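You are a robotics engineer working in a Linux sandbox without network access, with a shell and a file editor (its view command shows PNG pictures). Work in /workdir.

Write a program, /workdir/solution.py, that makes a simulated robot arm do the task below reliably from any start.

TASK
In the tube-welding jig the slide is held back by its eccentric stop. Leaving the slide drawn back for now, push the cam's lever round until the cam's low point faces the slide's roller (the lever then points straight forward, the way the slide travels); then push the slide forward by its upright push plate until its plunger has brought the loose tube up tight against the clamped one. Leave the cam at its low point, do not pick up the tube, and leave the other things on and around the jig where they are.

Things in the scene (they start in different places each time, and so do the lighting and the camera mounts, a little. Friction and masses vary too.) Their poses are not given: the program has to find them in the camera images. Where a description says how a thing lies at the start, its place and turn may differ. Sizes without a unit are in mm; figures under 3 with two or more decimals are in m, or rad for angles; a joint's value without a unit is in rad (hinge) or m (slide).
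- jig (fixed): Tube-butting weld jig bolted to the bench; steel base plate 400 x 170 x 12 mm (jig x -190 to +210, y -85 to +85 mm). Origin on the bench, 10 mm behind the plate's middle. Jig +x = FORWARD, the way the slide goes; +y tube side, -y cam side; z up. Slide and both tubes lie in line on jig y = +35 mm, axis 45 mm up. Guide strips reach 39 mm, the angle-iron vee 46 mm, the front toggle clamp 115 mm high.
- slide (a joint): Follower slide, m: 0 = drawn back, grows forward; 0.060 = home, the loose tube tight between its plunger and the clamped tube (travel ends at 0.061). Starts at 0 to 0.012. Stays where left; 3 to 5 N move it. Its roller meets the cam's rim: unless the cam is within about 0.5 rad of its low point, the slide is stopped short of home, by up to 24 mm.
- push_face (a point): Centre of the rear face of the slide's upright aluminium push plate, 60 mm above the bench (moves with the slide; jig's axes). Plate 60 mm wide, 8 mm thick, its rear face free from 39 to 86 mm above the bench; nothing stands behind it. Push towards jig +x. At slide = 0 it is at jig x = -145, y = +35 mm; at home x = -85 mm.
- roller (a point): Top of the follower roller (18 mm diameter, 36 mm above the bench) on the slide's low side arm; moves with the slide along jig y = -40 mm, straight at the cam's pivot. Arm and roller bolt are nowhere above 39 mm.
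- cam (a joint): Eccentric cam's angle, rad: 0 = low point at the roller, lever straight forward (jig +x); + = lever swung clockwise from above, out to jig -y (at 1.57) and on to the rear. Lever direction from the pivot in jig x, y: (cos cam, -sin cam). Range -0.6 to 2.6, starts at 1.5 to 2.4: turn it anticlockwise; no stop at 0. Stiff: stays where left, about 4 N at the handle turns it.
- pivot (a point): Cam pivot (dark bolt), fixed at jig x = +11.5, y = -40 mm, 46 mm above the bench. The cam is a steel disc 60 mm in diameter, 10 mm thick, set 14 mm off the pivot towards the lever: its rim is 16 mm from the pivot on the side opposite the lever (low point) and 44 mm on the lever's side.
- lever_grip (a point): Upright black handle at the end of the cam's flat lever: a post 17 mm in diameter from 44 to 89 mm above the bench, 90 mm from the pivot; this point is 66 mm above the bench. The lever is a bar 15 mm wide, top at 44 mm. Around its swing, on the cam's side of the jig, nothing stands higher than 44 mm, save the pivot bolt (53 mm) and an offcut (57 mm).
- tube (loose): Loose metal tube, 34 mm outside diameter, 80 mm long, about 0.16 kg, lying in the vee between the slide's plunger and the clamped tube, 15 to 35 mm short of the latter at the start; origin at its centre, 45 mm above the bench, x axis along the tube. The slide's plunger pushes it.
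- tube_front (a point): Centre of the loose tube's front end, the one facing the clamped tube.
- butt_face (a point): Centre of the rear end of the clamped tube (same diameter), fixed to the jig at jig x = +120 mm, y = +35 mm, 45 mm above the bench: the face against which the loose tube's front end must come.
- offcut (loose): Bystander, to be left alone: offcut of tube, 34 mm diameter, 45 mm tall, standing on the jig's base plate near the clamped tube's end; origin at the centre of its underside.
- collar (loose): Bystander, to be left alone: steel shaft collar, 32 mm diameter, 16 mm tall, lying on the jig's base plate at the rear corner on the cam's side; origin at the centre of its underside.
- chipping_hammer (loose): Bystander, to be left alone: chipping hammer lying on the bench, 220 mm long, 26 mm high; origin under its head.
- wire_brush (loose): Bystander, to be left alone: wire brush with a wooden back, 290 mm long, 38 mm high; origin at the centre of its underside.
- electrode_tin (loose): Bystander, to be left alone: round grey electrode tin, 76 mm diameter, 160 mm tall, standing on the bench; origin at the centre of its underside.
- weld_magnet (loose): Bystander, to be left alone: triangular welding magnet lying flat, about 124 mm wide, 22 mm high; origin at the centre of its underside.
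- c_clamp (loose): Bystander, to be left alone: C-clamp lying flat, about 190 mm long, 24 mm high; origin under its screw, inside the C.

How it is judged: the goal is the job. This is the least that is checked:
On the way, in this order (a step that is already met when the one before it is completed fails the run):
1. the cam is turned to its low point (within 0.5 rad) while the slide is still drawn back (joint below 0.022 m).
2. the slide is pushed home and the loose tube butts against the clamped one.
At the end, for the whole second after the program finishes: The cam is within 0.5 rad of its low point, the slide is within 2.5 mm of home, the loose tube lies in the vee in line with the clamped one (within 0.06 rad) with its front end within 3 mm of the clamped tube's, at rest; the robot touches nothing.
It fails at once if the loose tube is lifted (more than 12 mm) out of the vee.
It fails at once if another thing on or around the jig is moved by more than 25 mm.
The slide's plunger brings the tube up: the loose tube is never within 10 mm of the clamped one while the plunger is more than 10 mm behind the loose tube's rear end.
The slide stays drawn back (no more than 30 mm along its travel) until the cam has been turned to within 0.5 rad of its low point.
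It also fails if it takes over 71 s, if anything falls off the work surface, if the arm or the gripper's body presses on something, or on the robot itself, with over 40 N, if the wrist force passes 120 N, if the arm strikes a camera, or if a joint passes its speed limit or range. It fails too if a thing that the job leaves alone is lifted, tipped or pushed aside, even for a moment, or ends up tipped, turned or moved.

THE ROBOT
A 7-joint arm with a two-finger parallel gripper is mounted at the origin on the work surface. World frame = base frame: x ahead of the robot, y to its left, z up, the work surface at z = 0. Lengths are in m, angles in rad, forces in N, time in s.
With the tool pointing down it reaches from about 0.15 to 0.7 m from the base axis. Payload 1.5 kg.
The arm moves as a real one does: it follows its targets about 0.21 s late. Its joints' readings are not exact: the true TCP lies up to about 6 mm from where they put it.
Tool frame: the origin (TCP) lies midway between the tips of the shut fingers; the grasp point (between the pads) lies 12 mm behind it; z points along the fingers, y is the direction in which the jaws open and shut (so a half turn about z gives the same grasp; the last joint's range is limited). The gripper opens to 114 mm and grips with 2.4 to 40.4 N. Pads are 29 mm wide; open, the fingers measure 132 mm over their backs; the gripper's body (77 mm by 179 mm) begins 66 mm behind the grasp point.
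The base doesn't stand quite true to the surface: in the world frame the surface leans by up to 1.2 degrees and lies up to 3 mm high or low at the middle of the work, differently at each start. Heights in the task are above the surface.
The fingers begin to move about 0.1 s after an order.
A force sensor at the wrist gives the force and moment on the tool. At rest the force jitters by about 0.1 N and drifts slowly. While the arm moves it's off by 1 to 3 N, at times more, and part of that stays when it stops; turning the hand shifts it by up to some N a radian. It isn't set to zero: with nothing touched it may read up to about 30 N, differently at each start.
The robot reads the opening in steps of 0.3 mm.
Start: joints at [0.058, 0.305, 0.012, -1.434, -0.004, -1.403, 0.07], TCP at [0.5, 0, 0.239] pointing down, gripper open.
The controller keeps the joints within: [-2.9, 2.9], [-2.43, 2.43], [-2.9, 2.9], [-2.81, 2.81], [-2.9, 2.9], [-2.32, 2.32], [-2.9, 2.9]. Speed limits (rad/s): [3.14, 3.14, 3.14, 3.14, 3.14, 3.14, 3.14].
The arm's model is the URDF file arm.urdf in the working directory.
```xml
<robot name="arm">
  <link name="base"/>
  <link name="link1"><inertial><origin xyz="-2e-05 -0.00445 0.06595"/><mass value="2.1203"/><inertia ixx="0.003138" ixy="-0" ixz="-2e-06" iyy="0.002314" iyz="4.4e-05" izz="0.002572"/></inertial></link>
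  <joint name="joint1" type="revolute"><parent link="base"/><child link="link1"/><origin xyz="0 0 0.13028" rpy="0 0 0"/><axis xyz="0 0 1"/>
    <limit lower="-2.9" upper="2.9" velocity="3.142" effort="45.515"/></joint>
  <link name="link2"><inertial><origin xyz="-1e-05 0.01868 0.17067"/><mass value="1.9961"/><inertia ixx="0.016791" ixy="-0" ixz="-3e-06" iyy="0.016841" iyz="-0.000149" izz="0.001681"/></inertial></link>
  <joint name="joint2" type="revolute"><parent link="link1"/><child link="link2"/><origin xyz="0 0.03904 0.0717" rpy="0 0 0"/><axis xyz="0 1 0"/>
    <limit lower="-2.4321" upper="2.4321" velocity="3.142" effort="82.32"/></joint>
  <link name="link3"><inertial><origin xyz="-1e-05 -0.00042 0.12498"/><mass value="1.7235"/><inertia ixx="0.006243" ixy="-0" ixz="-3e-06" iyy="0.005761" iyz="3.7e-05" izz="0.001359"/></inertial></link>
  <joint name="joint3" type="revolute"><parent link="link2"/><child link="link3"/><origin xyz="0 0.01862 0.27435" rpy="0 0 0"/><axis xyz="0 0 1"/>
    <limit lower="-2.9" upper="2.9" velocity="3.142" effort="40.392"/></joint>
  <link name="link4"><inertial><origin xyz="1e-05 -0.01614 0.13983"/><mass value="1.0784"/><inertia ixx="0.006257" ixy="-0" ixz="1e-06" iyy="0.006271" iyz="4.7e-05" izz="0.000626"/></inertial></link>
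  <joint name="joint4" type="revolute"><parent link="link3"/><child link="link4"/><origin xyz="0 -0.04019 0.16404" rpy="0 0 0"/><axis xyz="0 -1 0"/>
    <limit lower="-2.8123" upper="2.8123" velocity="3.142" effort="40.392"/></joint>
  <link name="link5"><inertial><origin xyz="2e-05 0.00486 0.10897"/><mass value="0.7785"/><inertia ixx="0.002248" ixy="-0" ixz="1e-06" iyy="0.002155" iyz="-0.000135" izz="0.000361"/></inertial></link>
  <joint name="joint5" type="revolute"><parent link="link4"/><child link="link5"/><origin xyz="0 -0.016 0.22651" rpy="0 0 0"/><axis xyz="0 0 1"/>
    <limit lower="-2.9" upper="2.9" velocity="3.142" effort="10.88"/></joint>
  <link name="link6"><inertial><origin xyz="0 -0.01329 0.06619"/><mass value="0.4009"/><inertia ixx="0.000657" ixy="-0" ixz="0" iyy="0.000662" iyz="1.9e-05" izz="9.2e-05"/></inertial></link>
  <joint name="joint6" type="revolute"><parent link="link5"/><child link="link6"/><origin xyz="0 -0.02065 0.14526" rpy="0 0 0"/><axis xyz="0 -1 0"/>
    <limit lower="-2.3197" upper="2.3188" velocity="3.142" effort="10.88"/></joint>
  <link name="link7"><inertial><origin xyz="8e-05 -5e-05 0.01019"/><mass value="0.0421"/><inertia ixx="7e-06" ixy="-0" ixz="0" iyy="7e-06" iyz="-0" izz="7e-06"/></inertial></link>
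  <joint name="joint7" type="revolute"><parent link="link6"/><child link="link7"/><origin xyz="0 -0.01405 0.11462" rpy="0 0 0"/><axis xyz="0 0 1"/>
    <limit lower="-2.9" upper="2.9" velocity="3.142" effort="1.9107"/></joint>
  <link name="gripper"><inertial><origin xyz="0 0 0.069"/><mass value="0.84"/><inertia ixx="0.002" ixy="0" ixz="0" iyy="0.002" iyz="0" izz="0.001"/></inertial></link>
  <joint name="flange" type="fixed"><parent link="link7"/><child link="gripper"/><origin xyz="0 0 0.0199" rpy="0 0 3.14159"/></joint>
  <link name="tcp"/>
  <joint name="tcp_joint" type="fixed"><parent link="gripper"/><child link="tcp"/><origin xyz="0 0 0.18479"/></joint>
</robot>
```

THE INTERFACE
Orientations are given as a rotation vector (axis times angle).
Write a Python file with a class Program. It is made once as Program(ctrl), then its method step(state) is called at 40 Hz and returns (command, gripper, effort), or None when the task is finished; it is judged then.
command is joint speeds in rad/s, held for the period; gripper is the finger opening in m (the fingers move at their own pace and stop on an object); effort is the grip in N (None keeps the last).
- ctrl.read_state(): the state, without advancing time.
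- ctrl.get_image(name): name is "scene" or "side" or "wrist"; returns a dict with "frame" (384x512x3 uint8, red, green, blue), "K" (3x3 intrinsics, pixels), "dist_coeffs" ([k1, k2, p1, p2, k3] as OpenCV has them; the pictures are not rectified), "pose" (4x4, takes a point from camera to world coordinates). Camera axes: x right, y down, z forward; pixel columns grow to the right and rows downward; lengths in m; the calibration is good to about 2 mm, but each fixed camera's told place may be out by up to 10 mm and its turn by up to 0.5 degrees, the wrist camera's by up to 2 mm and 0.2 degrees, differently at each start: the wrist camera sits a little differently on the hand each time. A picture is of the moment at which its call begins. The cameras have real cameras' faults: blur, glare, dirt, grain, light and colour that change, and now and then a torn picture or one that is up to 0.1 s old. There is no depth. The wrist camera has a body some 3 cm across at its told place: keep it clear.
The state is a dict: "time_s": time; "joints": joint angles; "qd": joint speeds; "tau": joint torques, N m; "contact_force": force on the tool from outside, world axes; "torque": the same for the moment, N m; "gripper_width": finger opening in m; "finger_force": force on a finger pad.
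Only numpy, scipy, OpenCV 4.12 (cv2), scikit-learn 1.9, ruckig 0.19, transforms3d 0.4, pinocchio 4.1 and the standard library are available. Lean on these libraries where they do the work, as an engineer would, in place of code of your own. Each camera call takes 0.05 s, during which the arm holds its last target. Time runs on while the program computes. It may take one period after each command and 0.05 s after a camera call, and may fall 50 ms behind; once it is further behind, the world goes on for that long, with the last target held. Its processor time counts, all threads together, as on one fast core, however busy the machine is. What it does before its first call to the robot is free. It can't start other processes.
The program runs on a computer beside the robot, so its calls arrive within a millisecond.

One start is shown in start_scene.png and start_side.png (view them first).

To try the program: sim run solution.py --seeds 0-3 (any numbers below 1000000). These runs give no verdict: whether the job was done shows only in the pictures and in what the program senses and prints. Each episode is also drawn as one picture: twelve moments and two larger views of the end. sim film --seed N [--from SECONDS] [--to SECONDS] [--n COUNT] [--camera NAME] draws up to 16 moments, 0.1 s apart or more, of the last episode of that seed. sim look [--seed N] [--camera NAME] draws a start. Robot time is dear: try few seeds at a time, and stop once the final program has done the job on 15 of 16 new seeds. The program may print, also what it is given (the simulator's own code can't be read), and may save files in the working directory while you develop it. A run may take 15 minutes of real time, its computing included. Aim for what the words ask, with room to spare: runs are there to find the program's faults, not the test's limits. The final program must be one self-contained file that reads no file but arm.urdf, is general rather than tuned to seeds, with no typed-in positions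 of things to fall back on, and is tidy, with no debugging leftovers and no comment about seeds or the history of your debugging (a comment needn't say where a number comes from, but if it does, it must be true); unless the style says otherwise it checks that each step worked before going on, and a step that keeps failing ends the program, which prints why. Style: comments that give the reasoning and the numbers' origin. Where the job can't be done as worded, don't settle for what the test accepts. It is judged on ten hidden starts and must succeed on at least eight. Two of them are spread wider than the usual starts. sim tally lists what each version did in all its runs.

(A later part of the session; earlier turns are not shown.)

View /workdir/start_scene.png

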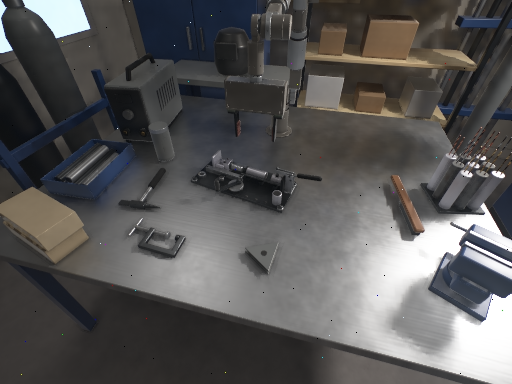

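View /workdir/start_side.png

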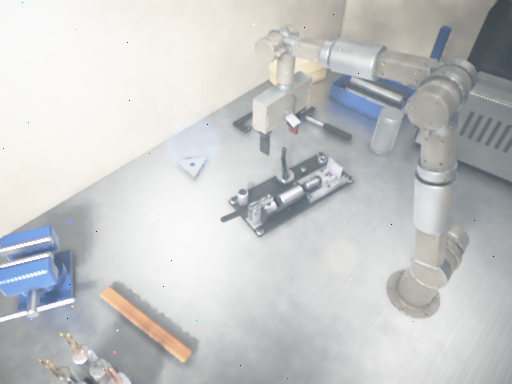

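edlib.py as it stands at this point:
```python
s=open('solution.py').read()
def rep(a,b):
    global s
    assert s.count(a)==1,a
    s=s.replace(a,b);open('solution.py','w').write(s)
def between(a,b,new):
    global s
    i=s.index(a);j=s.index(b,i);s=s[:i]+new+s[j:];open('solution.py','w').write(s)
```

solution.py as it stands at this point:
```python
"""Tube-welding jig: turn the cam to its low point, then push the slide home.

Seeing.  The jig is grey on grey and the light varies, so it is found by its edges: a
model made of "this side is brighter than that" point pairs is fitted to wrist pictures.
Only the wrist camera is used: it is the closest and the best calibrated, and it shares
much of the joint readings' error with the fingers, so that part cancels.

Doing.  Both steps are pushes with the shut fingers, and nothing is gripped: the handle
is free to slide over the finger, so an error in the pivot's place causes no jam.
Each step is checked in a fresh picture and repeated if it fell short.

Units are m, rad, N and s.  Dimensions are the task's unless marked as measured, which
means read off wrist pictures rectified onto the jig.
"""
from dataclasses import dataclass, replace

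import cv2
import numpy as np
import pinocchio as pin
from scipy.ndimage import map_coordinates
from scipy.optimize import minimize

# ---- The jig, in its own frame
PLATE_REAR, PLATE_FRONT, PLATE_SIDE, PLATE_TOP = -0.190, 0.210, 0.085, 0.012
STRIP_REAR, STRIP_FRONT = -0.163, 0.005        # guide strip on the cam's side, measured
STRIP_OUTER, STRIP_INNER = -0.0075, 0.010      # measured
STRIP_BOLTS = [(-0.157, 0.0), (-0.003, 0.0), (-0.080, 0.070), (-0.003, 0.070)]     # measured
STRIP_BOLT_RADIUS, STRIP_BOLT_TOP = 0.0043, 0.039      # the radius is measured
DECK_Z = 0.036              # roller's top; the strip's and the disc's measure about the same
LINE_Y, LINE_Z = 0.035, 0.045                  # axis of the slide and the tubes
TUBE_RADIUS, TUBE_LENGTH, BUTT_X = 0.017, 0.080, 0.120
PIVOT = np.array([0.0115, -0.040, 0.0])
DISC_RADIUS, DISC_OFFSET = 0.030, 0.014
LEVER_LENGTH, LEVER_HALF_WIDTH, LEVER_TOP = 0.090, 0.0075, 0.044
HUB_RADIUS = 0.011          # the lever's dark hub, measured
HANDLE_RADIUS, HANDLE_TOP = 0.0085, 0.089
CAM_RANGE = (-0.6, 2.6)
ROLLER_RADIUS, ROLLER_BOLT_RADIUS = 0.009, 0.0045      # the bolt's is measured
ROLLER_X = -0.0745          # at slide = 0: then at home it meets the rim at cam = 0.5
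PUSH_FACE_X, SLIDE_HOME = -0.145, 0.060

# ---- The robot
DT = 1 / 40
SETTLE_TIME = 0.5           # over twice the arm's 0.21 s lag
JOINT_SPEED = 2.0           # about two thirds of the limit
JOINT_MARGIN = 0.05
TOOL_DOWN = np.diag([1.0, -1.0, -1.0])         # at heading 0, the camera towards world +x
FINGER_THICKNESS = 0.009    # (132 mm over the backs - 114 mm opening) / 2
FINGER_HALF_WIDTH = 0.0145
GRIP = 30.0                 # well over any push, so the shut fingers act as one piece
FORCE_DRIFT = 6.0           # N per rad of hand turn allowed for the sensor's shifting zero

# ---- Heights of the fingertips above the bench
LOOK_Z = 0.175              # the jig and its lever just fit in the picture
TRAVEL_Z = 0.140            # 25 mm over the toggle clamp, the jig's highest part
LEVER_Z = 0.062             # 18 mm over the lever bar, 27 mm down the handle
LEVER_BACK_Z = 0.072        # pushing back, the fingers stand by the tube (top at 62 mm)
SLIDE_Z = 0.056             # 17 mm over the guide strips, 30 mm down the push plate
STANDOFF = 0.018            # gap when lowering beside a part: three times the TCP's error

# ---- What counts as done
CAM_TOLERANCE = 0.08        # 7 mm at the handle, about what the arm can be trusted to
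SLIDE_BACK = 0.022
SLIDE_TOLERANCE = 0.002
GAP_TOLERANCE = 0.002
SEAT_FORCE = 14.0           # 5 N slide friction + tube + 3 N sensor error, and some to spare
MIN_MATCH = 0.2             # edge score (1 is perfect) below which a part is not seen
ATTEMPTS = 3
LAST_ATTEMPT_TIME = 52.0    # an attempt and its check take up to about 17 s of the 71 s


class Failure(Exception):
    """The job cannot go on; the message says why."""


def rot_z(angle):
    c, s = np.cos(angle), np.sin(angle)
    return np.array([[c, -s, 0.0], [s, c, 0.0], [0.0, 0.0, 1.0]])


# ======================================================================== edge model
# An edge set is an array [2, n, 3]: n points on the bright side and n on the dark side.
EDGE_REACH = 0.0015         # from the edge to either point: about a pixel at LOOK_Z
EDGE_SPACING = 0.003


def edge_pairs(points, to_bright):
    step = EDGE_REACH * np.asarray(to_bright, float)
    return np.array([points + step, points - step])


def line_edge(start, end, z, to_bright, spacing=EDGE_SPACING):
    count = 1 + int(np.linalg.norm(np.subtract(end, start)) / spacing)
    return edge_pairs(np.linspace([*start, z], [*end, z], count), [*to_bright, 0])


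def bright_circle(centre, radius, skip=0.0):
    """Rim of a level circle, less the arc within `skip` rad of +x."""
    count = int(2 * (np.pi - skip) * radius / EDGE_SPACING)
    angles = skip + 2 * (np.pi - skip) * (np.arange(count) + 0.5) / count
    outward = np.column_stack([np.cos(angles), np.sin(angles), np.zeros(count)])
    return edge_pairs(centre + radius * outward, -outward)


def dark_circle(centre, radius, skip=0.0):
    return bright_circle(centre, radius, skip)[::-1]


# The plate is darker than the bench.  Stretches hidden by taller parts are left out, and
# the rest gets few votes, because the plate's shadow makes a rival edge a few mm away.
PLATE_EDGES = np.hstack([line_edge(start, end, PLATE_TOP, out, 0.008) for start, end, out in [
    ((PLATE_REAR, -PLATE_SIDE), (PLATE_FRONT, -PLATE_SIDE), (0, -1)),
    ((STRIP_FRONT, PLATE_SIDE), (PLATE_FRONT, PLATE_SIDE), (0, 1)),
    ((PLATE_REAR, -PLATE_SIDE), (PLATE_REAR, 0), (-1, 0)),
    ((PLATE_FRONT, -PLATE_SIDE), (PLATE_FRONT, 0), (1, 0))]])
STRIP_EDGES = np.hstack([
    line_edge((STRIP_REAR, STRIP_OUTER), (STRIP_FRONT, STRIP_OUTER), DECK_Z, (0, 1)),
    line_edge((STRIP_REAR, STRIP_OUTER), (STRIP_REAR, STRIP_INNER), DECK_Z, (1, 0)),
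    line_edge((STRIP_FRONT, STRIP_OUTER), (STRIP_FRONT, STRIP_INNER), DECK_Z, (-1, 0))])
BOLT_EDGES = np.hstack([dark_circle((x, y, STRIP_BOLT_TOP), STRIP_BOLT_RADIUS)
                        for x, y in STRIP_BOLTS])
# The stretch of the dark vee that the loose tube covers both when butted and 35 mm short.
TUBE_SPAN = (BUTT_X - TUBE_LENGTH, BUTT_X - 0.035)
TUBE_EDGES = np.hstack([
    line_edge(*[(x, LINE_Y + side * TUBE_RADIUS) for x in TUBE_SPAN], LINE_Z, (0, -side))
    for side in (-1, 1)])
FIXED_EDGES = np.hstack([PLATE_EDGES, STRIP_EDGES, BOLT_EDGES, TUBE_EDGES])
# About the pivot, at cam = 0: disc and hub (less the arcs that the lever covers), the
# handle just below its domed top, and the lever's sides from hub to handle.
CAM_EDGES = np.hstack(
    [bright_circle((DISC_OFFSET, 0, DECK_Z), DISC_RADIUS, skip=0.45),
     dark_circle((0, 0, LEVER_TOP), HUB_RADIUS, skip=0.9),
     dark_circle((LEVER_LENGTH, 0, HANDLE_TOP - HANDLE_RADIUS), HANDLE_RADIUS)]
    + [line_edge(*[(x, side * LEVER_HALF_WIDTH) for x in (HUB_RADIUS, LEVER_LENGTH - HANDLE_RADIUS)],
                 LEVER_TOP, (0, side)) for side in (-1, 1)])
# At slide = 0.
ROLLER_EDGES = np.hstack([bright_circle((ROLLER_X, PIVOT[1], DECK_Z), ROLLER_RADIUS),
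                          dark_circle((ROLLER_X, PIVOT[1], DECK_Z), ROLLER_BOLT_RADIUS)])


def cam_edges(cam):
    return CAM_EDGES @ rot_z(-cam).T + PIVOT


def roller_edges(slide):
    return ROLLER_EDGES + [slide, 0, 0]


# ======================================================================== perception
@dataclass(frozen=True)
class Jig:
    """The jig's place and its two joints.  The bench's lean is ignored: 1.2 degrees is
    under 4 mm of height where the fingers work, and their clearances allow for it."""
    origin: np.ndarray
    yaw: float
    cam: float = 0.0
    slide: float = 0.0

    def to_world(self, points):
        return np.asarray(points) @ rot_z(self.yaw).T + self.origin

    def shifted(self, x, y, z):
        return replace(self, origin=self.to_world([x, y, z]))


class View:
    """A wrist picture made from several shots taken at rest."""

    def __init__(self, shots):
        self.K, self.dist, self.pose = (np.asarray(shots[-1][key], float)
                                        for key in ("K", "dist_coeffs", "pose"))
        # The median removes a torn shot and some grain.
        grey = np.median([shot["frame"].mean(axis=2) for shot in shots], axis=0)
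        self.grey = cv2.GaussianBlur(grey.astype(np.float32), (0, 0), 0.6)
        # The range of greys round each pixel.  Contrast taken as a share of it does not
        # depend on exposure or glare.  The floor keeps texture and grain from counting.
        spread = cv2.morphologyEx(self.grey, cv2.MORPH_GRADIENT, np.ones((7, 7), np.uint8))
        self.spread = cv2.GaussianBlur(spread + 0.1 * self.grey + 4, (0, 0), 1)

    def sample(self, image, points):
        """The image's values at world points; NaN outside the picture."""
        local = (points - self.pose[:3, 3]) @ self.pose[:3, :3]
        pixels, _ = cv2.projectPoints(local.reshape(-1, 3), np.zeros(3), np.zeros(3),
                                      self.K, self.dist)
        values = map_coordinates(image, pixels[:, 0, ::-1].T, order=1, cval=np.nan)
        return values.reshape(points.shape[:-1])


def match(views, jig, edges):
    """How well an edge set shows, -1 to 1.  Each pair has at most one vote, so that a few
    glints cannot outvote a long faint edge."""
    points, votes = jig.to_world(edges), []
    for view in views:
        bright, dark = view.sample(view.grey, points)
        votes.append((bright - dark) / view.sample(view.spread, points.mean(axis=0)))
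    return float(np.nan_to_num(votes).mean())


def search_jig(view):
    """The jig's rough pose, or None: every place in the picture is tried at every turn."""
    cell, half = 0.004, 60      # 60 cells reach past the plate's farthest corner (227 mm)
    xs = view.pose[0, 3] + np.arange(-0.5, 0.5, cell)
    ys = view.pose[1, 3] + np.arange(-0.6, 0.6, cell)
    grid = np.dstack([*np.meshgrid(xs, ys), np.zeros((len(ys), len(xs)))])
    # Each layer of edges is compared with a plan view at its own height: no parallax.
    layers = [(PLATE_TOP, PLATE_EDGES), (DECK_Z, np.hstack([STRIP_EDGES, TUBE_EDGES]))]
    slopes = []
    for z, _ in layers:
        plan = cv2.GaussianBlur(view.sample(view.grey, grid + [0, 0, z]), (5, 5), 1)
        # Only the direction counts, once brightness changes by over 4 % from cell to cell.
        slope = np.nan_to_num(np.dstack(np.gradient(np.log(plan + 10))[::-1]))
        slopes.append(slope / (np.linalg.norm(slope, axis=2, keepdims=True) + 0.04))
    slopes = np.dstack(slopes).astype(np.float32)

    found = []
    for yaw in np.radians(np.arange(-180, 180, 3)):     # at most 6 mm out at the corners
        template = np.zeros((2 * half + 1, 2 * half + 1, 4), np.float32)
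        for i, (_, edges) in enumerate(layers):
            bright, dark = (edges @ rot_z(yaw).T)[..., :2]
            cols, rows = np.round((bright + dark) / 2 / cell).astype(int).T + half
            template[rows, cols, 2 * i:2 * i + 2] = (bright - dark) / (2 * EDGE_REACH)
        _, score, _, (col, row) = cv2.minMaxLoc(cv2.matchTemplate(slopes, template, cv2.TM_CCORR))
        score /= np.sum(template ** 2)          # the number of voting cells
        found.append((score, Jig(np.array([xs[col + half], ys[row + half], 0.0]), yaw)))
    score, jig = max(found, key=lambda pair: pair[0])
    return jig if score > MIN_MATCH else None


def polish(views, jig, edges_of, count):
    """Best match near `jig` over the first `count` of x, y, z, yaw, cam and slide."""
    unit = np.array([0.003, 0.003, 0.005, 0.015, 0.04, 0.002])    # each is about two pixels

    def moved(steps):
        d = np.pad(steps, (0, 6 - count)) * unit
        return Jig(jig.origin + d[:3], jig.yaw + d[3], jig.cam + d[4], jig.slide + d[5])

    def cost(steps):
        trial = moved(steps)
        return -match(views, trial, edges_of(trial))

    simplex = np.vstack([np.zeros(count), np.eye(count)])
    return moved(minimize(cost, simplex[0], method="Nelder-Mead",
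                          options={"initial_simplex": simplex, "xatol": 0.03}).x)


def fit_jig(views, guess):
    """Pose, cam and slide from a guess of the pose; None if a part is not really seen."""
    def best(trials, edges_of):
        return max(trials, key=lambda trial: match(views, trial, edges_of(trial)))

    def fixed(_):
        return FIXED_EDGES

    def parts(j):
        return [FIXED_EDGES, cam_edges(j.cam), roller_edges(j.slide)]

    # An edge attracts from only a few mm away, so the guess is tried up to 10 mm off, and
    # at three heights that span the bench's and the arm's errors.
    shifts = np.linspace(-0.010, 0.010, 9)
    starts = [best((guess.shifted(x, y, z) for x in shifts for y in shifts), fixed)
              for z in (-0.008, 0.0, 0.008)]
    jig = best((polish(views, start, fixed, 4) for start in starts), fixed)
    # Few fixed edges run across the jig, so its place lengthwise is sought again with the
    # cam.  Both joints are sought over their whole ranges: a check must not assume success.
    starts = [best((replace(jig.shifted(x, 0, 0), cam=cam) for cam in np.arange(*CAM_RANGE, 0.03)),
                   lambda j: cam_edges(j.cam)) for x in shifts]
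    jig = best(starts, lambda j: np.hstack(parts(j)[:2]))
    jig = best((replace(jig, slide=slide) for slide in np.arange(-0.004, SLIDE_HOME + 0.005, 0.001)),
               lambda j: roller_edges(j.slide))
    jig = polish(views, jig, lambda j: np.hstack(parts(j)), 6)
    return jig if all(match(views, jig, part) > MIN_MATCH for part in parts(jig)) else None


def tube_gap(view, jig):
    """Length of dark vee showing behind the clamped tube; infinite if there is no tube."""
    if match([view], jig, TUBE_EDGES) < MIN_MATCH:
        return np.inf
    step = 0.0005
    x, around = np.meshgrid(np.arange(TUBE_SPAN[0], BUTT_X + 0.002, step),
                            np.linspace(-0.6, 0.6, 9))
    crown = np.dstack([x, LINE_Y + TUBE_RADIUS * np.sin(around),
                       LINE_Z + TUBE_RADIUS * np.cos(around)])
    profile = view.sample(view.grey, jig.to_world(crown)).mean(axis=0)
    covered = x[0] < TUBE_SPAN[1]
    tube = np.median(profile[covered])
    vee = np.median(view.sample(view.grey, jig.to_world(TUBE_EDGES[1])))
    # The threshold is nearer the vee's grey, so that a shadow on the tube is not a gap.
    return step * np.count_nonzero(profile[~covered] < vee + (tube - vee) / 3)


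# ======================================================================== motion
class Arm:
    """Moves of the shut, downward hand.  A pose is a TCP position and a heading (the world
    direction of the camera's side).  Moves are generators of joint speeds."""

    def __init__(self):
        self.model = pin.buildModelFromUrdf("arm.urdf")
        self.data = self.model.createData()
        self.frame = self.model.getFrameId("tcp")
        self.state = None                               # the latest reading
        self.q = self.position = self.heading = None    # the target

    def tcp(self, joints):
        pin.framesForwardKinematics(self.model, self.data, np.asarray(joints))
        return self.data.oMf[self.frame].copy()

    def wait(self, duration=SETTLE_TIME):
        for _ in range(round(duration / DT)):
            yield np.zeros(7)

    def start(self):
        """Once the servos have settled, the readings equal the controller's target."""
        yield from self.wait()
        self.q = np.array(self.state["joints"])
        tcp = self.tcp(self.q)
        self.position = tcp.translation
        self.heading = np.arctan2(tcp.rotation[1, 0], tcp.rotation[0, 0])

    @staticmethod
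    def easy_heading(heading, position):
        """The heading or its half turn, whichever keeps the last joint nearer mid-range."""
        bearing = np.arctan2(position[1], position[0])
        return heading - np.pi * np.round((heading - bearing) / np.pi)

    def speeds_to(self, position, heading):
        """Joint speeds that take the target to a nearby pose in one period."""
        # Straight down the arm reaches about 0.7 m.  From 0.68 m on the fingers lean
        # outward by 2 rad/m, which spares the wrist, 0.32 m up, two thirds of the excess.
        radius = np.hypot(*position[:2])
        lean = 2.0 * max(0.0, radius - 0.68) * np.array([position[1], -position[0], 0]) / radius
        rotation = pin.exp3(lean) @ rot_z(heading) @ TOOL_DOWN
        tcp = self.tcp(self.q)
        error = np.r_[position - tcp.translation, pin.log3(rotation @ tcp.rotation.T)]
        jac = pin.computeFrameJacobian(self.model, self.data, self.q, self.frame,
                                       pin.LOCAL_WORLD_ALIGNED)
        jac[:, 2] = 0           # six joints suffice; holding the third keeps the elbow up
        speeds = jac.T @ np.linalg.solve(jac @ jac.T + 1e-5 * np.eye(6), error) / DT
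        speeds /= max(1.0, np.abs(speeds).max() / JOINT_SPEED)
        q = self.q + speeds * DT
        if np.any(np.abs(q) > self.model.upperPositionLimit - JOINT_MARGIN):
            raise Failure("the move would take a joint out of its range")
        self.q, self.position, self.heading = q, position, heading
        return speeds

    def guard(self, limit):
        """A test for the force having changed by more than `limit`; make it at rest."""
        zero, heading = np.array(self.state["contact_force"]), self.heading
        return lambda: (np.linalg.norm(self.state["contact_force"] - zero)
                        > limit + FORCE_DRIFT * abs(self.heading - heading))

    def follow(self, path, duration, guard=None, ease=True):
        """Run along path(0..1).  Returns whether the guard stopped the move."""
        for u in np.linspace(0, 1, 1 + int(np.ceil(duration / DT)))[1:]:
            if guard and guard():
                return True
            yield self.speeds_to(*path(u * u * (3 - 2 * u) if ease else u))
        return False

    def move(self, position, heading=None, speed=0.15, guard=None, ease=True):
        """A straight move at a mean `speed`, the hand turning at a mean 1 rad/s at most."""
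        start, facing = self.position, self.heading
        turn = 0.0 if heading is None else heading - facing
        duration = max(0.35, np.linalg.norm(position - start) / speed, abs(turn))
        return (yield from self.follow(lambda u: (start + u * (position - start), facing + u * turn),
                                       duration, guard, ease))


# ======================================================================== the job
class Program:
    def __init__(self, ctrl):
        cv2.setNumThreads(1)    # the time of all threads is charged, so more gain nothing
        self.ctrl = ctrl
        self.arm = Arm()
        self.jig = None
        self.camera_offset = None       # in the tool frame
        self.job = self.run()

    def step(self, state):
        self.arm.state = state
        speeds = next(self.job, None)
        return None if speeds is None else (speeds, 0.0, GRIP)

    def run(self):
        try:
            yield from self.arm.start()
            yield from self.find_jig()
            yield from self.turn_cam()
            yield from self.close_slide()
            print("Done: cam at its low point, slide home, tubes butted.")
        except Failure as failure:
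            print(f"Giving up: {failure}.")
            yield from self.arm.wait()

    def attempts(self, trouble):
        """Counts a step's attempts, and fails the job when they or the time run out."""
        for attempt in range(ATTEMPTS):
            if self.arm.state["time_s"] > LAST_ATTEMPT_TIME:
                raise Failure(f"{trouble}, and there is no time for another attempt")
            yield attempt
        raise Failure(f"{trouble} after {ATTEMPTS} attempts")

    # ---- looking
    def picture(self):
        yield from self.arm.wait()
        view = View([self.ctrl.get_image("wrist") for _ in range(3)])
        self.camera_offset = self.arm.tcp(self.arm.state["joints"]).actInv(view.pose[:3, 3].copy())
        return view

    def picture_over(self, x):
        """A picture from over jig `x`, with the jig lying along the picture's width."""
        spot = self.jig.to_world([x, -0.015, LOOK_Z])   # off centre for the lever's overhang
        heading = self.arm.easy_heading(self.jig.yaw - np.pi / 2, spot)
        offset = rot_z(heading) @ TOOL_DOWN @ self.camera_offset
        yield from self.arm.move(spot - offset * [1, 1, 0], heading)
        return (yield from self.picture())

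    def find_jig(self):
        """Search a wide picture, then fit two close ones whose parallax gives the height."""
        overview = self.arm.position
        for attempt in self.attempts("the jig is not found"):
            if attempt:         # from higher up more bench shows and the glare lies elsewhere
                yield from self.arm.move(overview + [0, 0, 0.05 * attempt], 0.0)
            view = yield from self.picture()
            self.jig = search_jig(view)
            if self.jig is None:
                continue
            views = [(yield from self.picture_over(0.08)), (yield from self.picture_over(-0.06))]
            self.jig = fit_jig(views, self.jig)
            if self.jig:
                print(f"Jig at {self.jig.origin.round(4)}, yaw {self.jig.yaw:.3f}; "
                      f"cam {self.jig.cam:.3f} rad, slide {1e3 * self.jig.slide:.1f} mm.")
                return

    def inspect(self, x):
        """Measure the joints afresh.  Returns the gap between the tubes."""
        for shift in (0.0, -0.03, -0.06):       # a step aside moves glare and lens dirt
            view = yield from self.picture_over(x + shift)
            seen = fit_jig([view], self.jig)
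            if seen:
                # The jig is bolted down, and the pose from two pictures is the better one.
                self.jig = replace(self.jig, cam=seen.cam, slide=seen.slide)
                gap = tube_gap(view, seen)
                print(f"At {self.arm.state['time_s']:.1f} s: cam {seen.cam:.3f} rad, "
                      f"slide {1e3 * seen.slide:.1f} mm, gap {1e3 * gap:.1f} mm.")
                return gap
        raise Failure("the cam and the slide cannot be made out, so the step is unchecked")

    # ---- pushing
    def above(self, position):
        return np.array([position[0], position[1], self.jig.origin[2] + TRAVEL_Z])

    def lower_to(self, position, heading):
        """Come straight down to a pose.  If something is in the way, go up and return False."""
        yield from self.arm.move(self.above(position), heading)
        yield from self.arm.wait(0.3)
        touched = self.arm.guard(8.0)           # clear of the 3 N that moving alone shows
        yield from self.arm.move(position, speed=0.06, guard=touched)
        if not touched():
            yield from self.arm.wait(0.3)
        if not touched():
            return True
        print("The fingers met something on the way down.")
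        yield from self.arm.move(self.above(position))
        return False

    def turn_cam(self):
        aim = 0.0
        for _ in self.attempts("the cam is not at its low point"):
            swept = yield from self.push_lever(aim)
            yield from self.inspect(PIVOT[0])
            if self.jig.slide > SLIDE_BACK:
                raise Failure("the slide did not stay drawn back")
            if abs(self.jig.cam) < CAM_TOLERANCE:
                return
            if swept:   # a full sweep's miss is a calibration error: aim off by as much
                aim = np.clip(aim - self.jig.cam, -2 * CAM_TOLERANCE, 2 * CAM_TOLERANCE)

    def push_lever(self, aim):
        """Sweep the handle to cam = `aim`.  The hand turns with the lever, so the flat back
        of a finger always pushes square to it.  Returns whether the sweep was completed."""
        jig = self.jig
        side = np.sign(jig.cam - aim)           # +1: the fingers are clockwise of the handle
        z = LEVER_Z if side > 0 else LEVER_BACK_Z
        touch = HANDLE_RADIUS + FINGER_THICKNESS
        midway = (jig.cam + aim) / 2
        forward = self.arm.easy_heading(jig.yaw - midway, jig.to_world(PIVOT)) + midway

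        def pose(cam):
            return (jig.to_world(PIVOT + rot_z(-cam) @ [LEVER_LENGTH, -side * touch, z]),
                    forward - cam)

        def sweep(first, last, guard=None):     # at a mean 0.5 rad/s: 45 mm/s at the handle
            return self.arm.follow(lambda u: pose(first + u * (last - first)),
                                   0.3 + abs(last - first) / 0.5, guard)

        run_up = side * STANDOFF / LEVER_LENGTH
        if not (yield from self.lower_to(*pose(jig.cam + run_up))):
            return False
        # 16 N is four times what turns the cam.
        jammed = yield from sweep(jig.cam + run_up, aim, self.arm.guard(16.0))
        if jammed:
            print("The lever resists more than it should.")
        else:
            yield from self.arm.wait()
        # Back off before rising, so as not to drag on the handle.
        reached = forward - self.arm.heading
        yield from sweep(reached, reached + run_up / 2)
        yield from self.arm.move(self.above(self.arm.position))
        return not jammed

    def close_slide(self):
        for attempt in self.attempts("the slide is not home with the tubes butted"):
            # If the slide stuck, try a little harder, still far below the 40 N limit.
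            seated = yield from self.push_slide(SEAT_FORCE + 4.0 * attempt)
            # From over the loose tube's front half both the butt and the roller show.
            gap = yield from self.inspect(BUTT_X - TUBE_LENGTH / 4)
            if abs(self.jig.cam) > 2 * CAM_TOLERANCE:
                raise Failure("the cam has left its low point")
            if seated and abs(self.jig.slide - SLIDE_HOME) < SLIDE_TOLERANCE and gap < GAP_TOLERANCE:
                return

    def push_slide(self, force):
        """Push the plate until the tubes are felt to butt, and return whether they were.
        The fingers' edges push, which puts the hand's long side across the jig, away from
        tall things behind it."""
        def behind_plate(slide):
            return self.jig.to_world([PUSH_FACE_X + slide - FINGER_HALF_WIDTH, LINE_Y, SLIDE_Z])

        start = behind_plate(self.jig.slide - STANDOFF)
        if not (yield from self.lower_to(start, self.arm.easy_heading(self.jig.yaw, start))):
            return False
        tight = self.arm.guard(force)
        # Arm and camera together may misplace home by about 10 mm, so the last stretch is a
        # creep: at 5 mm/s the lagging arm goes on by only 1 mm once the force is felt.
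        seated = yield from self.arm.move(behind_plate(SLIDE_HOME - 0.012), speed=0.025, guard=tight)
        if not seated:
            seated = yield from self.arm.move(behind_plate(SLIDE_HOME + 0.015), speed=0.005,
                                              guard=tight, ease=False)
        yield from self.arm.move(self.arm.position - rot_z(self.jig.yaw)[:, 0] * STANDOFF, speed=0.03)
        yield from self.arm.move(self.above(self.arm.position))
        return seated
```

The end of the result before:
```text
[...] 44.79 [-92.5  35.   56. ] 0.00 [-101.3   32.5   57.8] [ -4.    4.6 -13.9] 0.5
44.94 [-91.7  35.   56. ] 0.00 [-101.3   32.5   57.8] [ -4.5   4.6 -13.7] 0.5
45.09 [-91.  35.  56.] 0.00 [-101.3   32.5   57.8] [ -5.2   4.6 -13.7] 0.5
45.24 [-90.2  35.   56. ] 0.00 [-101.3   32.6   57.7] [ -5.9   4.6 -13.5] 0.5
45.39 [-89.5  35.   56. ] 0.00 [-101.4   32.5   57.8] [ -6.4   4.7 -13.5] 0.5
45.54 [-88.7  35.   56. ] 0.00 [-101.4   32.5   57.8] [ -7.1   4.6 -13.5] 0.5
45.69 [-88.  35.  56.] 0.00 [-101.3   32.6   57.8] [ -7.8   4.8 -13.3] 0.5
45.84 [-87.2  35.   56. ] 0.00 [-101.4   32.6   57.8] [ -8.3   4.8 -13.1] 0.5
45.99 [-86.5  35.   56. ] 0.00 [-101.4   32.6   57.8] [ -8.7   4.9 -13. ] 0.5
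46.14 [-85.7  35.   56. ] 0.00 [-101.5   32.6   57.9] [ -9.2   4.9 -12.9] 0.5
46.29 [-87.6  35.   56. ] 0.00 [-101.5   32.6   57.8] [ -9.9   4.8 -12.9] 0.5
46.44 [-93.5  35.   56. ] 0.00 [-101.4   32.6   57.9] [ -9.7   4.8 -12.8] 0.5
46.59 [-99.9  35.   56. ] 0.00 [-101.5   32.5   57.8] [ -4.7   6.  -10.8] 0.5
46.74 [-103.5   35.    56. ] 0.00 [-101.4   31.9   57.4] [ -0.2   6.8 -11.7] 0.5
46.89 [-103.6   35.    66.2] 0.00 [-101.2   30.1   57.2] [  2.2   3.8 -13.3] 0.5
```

```bash
cd /workdir; cat > ed3.py <<'E'
from edlib import *
rep("from dataclasses","from collections import deque\nfrom dataclasses")
rep('''ROLLER_X = -0.0745          # at slide = 0: then at home it meets the rim at cam = 0.5''','''ROLLER_X = -0.075           # at slide = 0, measured''')
rep('''SETTLE_TIME = 0.5           # over twice the arm's 0.21 s lag
''','''LAG = 0.21
SETTLE_TIME = 0.5           # over twice the lag
# The arm is soft: pushed against a stop it gives about 1.2 mm per newton, so the cam's
# resistance alone would leave it some 10 mm short.  An integral trim makes that up.
TRIM_GAIN = 2.0             # 1/s; gain x LAG is 0.4, at which the loop hardly overshoots
TRIM_LIMIT = 0.025          # bounds the force that the trim can add to about 20 N
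TRIM_BELOW_SPEED = 0.1      # faster than this, the error is mostly doubt about the lag
''')
between("        self.q = self.position","    def tcp",'''        self.position = self.heading = None             # the wanted pose
        self.trim = np.zeros(3)                         # added to the wanted position
        self.q = None                                   # the joints' target
        self.recent = deque(maxlen=1 + round(LAG / DT))     # wanted positions, oldest first

''')
between("    def wait(self","        self.q = np.array",'''    def rest(self):
        """Freeze the target until the arm is still."""
        for _ in range(round(SETTLE_TIME / DT)):
            self.recent.append(self.position)
            yield np.zeros(7)

    def hold(self, duration, guard=None):
        """Stay at the wanted pose while the trim brings the arm on to it."""
        return self.follow(lambda _: (self.position, self.heading), duration, guard)

    def start(self):
''')
rep('''tcp.rotation[0, 0])
''','''tcp.rotation[0, 0])
        self.recent.append(self.position)
''')
rep('''    def speeds_to(self, position, heading):
        """Joint speeds that take the target to a nearby pose in one period."""
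''','''    def update_trim(self, position):
        """Integrate how far the arm is from where it was wanted one lag ago."""
        due = self.recent[0]
        if np.linalg.norm(position - due) < TRIM_BELOW_SPEED * LAG:
            self.trim += TRIM_GAIN * DT * (due - self.tcp(self.state["joints"]).translation)
            self.trim /= max(1.0, np.linalg.norm(self.trim) / TRIM_LIMIT)
        self.recent.append(position)

    def accept_stop(self):
        """Take the place where the arm is blocked as the wanted one, so that the trim stops
        pressing on.  The trim takes up the difference, so that the target does not jump."""
        actual = self.tcp(self.state["joints"]).translation
        self.trim += self.position - actual
        self.position = actual
        self.recent.extend([actual] * self.recent.maxlen)

    def speeds_to(self, position, heading):
        """Joint speeds that take the target to a nearby pose in one period."""
        self.update_trim(position)
''')
rep("np.r_[position - tcp","np.r_[position + self.trim - tcp")
rep('''            if guard and guard():
''','''            if guard and guard():
                self.accept_stop()
''')
rep("yield from self.arm.start()","self.arm.start()")
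rep('''{failure}.")
            yield from self.arm.wait()''','''{failure}.")
            yield from self.arm.rest()''')
rep('''        yield from self.arm.wait()
        view =''','''        yield from self.arm.rest()
        view =''')
between("        yield from self.arm.wait(0.3)\n        touched",'        print("The fingers met','''        yield from self.arm.hold(0.4)
        touched = self.arm.guard(8.0)           # clear of the 3 N that moving alone shows
        blocked = ((yield from self.arm.move(position, speed=0.06, guard=touched))
                   or (yield from self.arm.hold(0.3, touched)))
        if not blocked:
            return True
''')
between("        # 16 N is four","        return not jammed",'''        stuck = self.arm.guard(16.0)            # four times what turns the cam
        jammed = ((yield from sweep(jig.cam + run_up, aim, stuck))
                  or (yield from self.arm.hold(SETTLE_TIME, stuck)))
        if jammed:
            print("The lever resists more than it should.")
        # Back off before rising, so as not to drag on the handle.
        reached = forward - self.arm.heading
        yield from self.withdraw(rot_z(jig.yaw - reached) @ [0, -side, 0])
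''')
rep("        # Back off before rising, so as not to drag on the handle.\n","")
between("        def sweep(","        if not (yield from self.lower_to(*",'''        first = jig.cam + side * STANDOFF / LEVER_LENGTH
''')
rep("pose(jig.cam + run_up)","pose(first)")
rep("        jammed = ((yield from sweep(jig.cam + run_up, aim, stuck))","""        duration = 0.5 + abs(aim - first) / 0.5     # 0.5 rad/s is 45 mm/s at the handle
        sweep = self.arm.follow(lambda u: pose(first + u * (aim - first)), duration, stuck)
        jammed = ((yield from sweep)""")
rep("""((yield from sweep)
                  or (yield from self.arm.hold(SETTLE_TIME, stuck)))""","(yield from sweep) or (yield from self.arm.hold(SETTLE_TIME, stuck))")
rep('''    def turn_cam(self):''','''    def withdraw(self, direction):
        """Back off from a part before rising, so as not to drag on it."""
        yield from self.arm.move(self.arm.position + STANDOFF * direction, speed=0.04)
        yield from self.arm.hold(0.3)
        yield from self.arm.move(self.above(self.arm.position))

    def turn_cam(self):''')
between("        yield from self.arm.move(self.arm.position - rot_z","        return seated",'''        yield from self.withdraw(rot_z(self.jig.yaw) @ [-1, 0, 0])
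''')
rep("creep: at 5 mm/s the lagging arm goes on by only 1 mm once the force is felt.","creep, slow enough for the lagging arm to add only a few N once the force is felt.")
rep("shots[-1][key]","shots[len(shots) // 2][key]")
E
python ed3.py; grep -n "wait" solution.py; cat solution.py logtail.py > dev_run.py; sim run dev_run.py --seeds 0;  sim run dev_run.py --seeds 11; sim run dev_run.py --seeds 14
```

```text
seed 0: ran (38.44 s, 2.69 s of it while the program computed)
  peaks (forces smoothed over 0.04 s; joint_speed as a share of its limit): {'wrist_N': 6.2, 'joint_speed': 0.47}
  printed:
       fit [0.5244 0.0479 0.0016] [0.47 0.46 0.57 0.62]
    Jig at [0.5244 0.0479 0.0016], yaw 1.274; cam 2.332 rad, slide 9.8 mm.
       fit [0.5247 0.0481 0.0039] [0.51 0.36 0.57 0.66]
    At 18.0 s: cam -0.087 rad, slide 9.8 mm, gap 22.5 mm.
       fit [0.5243 0.0481 0.0022] [0.51 0.37 0.63 0.65]
    At 27.1 s: cam 0.161 rad, slide 9.5 mm, gap 22.5 mm.
       fit [0.5245 0.0481 0.0034] [0.5  0.37 0.62 0.63]
    At 36.2 s: cam -0.131 rad, slide 9.9 mm, gap 22.5 mm.
    Giving up: the cam is not at its low point after 3 attempts.
        data/r_396197.pkl
seed 0 drawn, picture: /workdir/pics/film_4_0.png
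1 run
seed 11: ran (38.24 s, 2.44 s of it while the program computed)
  peaks (forces smoothed over 0.04 s; joint_speed as a share of its limit): {'wrist_N': 5.96, 'joint_speed': 0.46}
  printed:
       fit [ 0.6165  0.0429 -0.0053] [0.53 0.49 0.59 0.57]
    Jig at [ 0.6165  0.0429 -0.0053], yaw 1.280; cam 2.343 rad, slide 1.7 mm.
       fit [ 0.6168  0.0428 -0.0053] [0.59 0.57 0.58 0.66]
    At 17.9 s: cam -0.108 rad, slide 1.4 mm, gap 33.0 mm.
       fit [ 0.6165  0.0429 -0.0052] [0.57 0.46 0.58 0.51]
    At 27.2 s: cam 0.121 rad, slide 1.5 mm, gap 33.0 mm.
       fit [ 0.6169  0.0429 -0.0048] [0.59 0.55 0.59 0.65]
    At 36.0 s: cam -0.083 rad, slide 1.7 mm, gap 33.0 mm.
    Giving up: the cam is not at its low point after 3 attempts.
        data/r_595699.pkl
seed 11 drawn, picture: /workdir/pics/film_5_11.png
1 run
seed 14: ran (32.43 s, 2.08 s of it while the program computed)
  peaks (forces smoothed over 0.04 s; joint_speed as a share of its limit): {'wrist_N': 16.23, 'joint_speed': 0.42}
  printed:
       fit [ 0.4989 -0.1347 -0.0022] [0.48 0.51 0.6  0.55]
    Jig at [ 0.4989 -0.1347 -0.0022], yaw 1.905; cam 2.000 rad, slide 7.3 mm.
       fit [ 0.4989 -0.1346 -0.0015] [0.53 0.46 0.57 0.53]
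    At 17.2 s: cam -0.068 rad, slide 7.2 mm, gap 19.5 mm.
       fit [ 0.4991 -0.1339 -0.0009] [0.53 0.39 0.56 0.59]
    At 30.6 s: cam -0.073 rad, slide 59.9 mm, gap 0.0 mm.
    Done: cam at its low point, slide home, tubes butted.
        data/r_492116.pkl
seed 14 drawn, picture: /workdir/pics/film_6_14.png
1 run
```

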